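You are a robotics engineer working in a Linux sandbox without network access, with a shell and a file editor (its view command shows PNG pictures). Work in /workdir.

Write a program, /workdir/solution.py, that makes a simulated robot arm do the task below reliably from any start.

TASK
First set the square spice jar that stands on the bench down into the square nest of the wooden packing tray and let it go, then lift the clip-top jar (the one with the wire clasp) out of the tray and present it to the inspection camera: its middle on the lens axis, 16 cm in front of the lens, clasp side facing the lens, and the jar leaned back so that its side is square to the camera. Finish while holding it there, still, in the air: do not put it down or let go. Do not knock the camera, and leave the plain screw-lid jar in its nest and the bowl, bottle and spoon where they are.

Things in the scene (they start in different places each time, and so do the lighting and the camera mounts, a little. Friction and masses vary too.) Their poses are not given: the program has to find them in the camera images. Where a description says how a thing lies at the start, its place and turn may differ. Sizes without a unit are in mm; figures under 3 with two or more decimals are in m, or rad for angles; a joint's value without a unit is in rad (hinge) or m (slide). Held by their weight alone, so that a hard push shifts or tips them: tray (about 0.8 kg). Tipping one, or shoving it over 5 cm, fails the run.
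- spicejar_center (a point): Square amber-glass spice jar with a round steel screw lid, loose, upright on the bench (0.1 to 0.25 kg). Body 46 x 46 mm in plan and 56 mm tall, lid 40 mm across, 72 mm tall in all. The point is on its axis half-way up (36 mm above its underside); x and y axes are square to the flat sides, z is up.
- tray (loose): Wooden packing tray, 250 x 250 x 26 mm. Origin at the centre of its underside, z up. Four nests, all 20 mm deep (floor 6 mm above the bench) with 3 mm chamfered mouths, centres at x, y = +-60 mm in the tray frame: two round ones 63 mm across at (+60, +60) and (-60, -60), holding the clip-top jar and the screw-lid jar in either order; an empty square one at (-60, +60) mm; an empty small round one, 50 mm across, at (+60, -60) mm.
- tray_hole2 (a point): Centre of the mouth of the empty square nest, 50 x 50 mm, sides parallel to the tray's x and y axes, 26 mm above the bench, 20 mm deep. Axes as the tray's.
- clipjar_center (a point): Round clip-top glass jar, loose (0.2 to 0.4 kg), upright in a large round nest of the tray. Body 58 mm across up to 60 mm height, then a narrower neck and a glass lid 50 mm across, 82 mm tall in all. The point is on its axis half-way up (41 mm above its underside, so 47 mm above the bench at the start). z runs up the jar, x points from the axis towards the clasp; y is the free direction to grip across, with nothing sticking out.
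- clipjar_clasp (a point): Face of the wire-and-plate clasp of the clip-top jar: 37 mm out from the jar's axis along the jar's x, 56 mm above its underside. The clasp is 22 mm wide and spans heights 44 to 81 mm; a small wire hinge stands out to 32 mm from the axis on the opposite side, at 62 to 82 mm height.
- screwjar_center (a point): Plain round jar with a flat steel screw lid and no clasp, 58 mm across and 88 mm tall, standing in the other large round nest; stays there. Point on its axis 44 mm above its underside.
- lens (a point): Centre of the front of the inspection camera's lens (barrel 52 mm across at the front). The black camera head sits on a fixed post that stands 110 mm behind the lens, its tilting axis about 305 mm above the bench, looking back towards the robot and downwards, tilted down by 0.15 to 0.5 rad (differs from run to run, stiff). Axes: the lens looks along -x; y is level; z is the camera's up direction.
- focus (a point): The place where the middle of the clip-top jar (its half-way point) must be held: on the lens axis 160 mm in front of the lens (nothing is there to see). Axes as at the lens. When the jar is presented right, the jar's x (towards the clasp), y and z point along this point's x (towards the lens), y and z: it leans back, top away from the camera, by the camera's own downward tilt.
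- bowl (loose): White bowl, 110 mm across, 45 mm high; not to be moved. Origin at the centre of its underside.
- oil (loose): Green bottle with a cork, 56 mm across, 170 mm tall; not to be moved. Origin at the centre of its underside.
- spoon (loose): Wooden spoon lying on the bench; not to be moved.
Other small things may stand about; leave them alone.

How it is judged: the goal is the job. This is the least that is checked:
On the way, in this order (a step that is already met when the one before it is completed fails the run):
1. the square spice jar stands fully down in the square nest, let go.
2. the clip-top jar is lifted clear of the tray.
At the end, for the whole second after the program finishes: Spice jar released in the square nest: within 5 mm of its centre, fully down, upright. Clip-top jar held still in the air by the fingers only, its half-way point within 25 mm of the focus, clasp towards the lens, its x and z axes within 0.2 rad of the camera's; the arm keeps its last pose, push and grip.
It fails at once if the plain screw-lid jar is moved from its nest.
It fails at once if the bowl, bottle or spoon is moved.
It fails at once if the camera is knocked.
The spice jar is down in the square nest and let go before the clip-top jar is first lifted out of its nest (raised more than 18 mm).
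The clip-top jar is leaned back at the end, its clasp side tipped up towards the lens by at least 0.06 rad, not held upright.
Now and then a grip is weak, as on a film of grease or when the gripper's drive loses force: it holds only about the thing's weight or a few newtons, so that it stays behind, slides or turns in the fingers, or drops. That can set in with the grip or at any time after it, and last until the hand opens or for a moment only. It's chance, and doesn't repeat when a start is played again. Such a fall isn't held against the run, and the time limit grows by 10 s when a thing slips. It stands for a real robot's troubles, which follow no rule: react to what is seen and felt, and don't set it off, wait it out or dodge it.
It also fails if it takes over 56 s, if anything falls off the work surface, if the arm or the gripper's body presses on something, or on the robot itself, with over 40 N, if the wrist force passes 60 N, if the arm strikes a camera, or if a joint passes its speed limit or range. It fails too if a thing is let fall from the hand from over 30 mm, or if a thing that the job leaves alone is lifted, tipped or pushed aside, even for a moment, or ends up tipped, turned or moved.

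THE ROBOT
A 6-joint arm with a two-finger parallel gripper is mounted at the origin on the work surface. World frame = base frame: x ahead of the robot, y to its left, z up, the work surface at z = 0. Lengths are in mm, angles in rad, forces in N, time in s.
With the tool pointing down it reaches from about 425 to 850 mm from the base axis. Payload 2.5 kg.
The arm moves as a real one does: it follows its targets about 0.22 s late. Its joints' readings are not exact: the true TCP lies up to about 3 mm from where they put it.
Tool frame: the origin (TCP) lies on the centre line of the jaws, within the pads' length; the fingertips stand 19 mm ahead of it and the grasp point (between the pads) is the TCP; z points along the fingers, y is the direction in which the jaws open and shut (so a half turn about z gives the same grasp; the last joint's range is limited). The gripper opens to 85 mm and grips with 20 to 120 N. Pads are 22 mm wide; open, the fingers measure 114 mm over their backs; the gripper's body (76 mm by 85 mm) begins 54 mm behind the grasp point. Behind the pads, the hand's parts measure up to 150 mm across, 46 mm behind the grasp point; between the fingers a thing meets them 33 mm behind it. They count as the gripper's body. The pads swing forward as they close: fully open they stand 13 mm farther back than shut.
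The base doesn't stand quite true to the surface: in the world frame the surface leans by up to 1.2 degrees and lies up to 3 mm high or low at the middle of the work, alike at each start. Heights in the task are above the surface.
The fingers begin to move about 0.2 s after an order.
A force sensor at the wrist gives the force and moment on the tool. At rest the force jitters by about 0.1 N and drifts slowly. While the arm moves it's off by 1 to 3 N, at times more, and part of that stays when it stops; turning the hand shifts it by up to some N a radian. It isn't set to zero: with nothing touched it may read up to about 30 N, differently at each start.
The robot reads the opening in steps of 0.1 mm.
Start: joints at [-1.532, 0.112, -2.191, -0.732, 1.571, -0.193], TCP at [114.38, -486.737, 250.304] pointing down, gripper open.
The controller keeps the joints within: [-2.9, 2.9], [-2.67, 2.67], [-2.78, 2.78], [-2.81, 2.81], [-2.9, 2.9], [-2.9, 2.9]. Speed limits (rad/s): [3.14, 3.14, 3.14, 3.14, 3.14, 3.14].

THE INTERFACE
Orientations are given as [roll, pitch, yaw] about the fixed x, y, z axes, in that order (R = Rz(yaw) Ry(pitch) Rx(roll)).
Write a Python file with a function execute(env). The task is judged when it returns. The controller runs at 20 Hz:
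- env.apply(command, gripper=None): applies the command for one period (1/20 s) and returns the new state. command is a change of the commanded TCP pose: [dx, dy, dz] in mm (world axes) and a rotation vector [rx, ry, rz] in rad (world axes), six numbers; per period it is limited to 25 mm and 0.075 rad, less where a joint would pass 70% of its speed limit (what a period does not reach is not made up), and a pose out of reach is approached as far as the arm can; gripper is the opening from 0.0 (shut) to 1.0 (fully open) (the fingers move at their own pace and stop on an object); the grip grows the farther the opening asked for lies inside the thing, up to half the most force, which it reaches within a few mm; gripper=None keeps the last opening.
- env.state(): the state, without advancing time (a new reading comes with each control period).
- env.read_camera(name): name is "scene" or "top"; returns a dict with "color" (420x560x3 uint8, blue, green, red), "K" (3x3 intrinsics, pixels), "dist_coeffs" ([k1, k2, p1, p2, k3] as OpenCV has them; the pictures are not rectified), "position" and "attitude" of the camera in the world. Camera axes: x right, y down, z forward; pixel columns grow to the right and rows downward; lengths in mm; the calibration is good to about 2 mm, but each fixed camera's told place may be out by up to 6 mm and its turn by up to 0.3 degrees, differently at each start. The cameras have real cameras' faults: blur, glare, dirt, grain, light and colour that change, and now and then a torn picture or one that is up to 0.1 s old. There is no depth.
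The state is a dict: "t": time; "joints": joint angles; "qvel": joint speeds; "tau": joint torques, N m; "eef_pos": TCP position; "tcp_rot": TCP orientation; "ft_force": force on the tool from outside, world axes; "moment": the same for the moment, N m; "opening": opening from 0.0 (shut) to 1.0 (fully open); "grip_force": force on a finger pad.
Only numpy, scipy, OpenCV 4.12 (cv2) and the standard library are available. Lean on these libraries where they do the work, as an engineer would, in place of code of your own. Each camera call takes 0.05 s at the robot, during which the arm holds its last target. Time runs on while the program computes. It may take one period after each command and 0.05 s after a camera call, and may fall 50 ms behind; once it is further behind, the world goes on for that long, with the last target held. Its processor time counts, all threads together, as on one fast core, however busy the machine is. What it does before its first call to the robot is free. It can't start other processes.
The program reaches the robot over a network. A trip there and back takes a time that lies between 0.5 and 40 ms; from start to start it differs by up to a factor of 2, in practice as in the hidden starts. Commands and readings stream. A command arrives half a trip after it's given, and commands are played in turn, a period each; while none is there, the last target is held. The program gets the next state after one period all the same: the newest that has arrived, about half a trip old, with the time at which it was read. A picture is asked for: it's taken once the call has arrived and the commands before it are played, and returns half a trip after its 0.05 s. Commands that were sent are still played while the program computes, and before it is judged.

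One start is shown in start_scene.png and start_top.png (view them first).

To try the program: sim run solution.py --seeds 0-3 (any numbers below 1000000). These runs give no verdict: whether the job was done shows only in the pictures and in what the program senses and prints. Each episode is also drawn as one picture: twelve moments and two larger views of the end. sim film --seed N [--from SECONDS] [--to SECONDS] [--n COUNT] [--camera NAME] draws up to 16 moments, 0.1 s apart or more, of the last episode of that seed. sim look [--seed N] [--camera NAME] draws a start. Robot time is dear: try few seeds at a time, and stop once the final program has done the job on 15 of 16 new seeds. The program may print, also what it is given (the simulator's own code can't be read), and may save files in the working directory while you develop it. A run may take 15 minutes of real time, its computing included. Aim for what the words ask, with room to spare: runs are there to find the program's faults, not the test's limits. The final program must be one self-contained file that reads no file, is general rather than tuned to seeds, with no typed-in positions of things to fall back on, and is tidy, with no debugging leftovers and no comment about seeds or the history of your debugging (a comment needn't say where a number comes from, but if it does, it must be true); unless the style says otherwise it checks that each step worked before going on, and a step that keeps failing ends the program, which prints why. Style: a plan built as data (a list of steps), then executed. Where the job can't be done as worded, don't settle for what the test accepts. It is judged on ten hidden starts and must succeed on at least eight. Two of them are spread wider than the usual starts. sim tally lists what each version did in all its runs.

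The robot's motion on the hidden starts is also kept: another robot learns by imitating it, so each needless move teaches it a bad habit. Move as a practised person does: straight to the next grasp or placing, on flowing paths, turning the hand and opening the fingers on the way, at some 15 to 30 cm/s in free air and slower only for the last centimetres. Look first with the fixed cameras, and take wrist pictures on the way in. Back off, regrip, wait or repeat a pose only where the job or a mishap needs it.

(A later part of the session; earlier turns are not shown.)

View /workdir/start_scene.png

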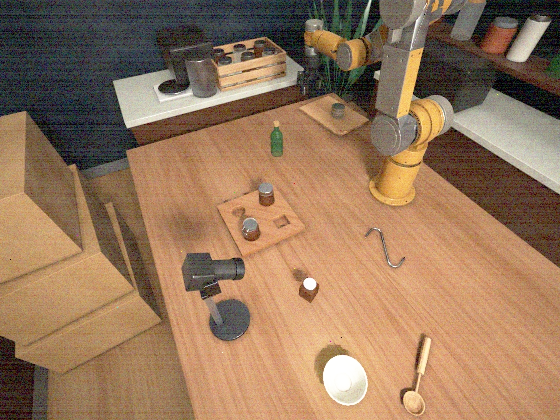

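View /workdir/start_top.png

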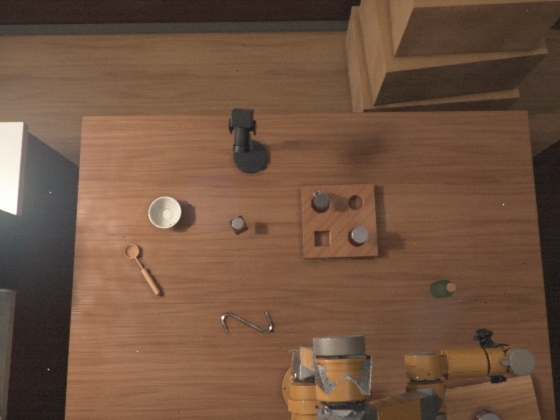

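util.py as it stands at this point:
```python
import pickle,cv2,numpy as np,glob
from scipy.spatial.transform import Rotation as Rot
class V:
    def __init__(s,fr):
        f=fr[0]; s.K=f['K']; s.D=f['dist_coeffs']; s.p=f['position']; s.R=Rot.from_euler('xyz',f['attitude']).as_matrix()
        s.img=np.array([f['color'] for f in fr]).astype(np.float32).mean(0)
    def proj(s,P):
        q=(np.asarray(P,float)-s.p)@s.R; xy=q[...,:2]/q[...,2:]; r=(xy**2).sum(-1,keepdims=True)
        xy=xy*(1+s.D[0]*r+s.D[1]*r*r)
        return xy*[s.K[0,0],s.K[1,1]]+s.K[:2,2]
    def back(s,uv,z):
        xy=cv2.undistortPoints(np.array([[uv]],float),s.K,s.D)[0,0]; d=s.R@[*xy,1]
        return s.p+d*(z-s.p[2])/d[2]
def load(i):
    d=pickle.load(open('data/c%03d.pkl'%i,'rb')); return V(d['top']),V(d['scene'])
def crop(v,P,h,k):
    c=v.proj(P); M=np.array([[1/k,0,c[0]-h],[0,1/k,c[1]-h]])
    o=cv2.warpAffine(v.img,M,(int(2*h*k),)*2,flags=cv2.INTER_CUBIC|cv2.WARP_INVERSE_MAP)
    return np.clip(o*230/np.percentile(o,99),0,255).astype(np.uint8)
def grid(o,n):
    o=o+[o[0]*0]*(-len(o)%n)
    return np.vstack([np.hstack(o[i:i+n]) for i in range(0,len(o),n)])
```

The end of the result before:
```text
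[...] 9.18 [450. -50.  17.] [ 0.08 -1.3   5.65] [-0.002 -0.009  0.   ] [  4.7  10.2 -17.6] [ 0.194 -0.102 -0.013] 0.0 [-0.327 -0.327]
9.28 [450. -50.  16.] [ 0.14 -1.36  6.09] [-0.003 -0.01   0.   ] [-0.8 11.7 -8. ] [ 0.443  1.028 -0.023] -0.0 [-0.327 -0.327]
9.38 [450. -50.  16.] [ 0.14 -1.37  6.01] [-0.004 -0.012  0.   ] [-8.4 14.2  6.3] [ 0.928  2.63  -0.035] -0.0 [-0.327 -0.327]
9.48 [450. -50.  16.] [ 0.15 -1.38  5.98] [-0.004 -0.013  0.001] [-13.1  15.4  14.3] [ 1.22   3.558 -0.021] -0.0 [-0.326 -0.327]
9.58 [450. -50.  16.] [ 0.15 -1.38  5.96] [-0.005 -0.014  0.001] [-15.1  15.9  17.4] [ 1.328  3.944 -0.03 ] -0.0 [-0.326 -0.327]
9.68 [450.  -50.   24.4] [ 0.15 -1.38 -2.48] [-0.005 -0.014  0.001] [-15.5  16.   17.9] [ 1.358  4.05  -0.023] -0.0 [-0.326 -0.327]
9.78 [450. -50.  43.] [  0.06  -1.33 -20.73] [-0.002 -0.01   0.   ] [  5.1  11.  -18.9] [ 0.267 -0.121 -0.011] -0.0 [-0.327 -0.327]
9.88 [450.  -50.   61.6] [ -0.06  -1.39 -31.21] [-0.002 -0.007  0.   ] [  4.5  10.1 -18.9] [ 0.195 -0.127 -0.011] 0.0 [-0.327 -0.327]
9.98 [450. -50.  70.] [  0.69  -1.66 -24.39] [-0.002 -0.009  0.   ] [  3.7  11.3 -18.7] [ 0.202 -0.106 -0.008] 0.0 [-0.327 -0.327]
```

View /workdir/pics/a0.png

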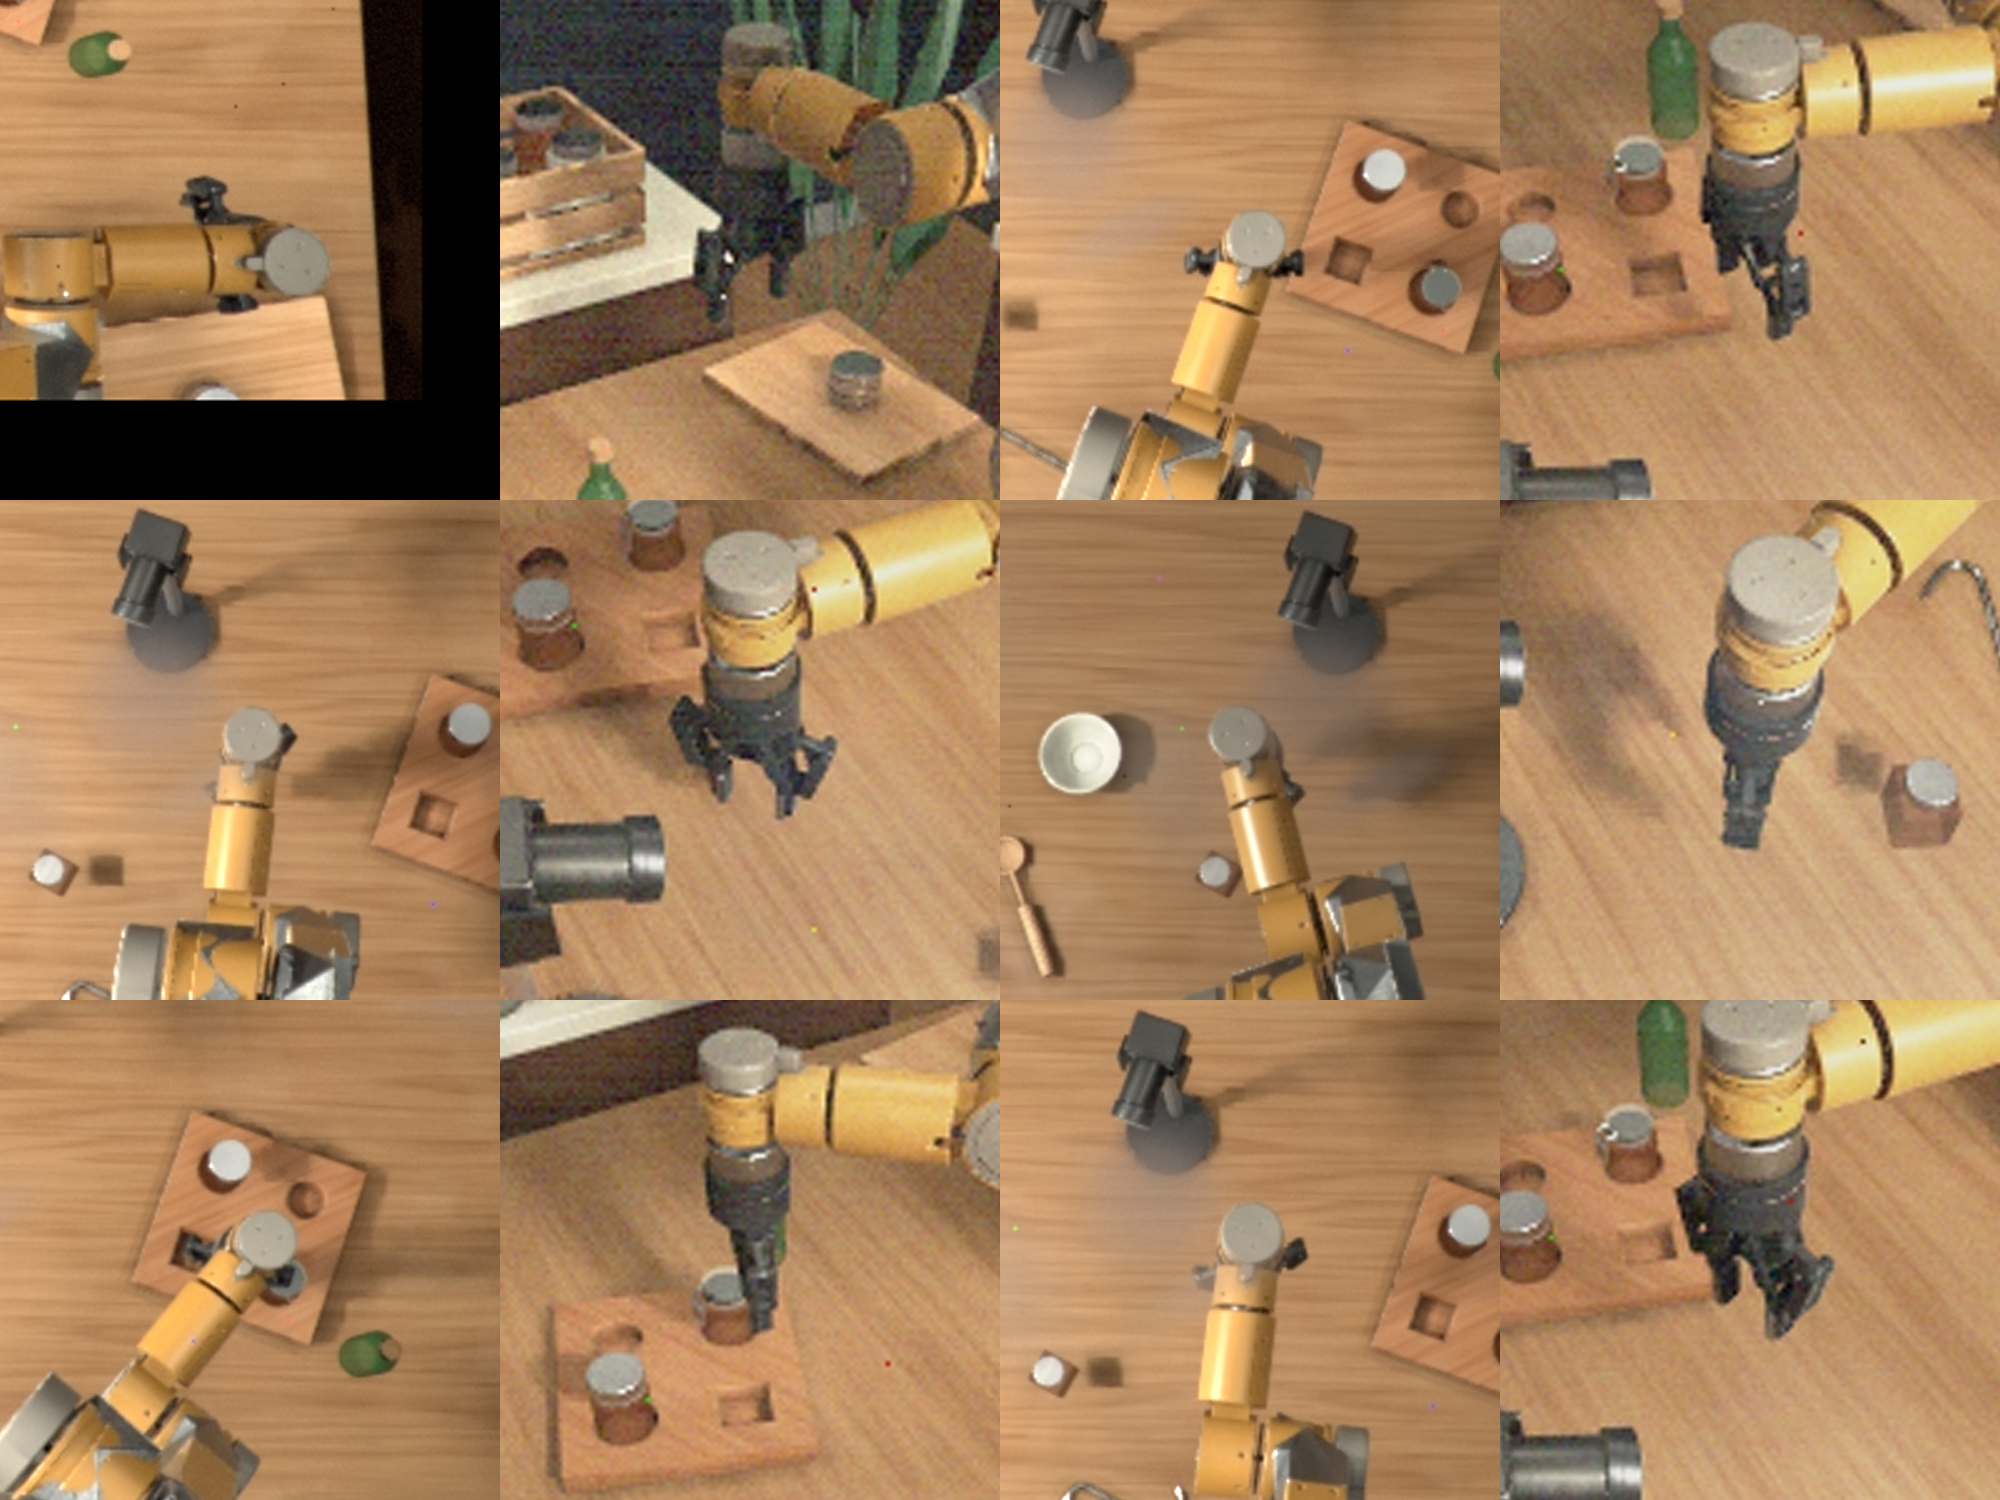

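```bash
cd /workdir; cat > t3.py <<'E'
from util import *
o=[]
for i in (0,5,9,11,13,14):
    for v,(x0,y0) in zip(load(i),((130,80),(110,110))):
        L=np.log(cv2.GaussianBlur(v.img,(0,0),0.7)+8)
        g=L[...,0]-L[...,2]; r=L[...,2]-L[...,1]-0.45*(L[...,2]-L[...,0])
        for m,k in ((g,250),(r,1200)):
            m=m[y0:y0+240,x0:x0+330]; o.append(cv2.resize(np.clip(100+(m-np.median(m))*k,0,255).astype(np.uint8),None,fx=1.4,fy=1.4))
cv2.imwrite('pics/a0.png',grid(o,4))
E
python3 t3.py
```

View /workdir/pics/a0.png

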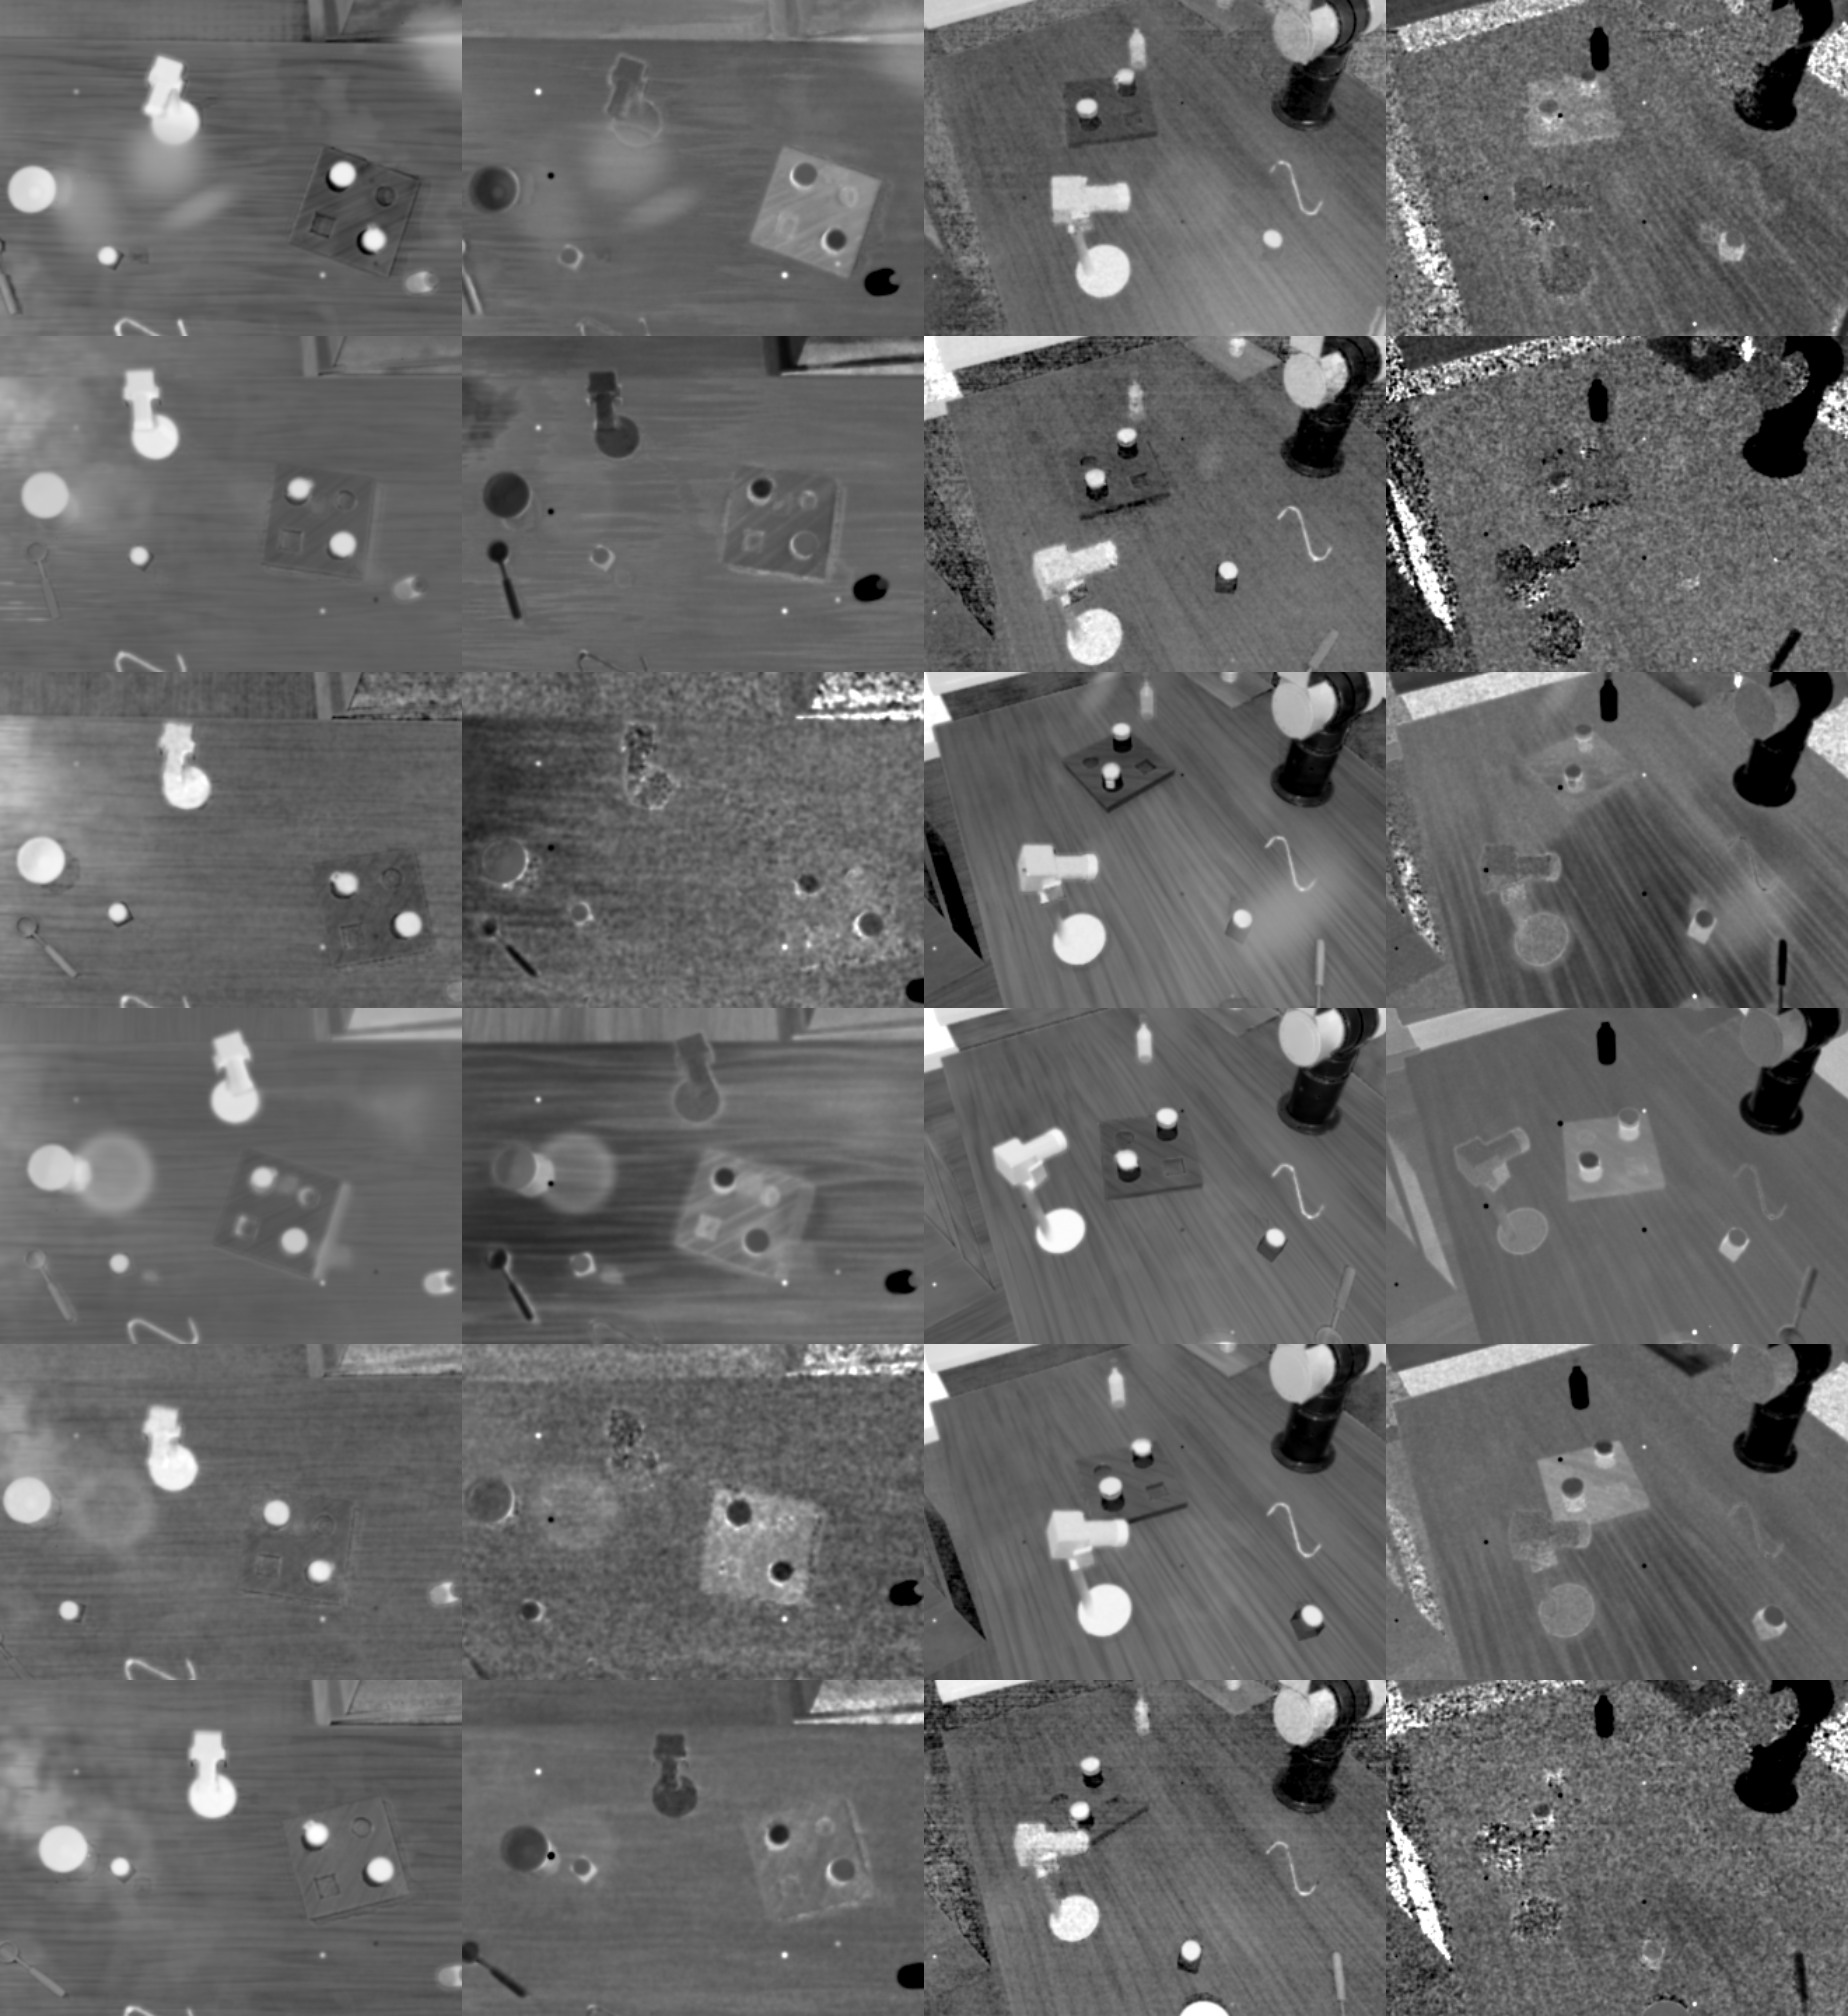

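```bash
cd /workdir; cat > t4.py <<'E'
from util import *
t,s=load(2)
o=[crop(t,[810,25,200],45,10),crop(s,[810,25,200],75,6)]
t,s=load(6)
o+=[crop(t,[700,210,200],45,10),crop(s,[700,210,200],75,6)]
cv2.imwrite('pics/a0.png',grid(o,2))
def tri(t,s,a,b):
    A=[];B=[]
    for v,uv in ((t,a),(s,b)):
        d=v.back(uv,0)-v.p; d/=np.linalg.norm(d); M=np.eye(3)-np.outer(d,d); A.append(M);B.append(M@v.p)
    return np.linalg.lstsq(np.vstack(A),np.hstack(B),rcond=None)[0]
log,pics=pickle.load(open('data/probe0.pkl','rb'))
for k,a,b in ((1,(255,238),(255,48)),(2,(252,235),(250,60)),(3,(238,233),(283,70)),(4,(267,238),(238,47))):
    st,t,s=pics[k];t=V(t);s=V(s)
    a=t.proj(st['eef_pos']+[0,0,150])-100+np.array(a)/2.5;b=s.proj(st['eef_pos']+[0,0,60])-62.5+np.array(b)/4
    print(tri(t,s,a,b)-st['eef_pos'])
E
python3 t4.py
```

View /workdir/pics/a0.png

```text
[ -3.24177454   1.86451504 262.49817289]
[ -3.78525816  -2.2538174  262.58667146]
[ -2.65835933  -1.17486841 267.01195898]
[ -2.22168677   1.85214377 263.16087433]
```

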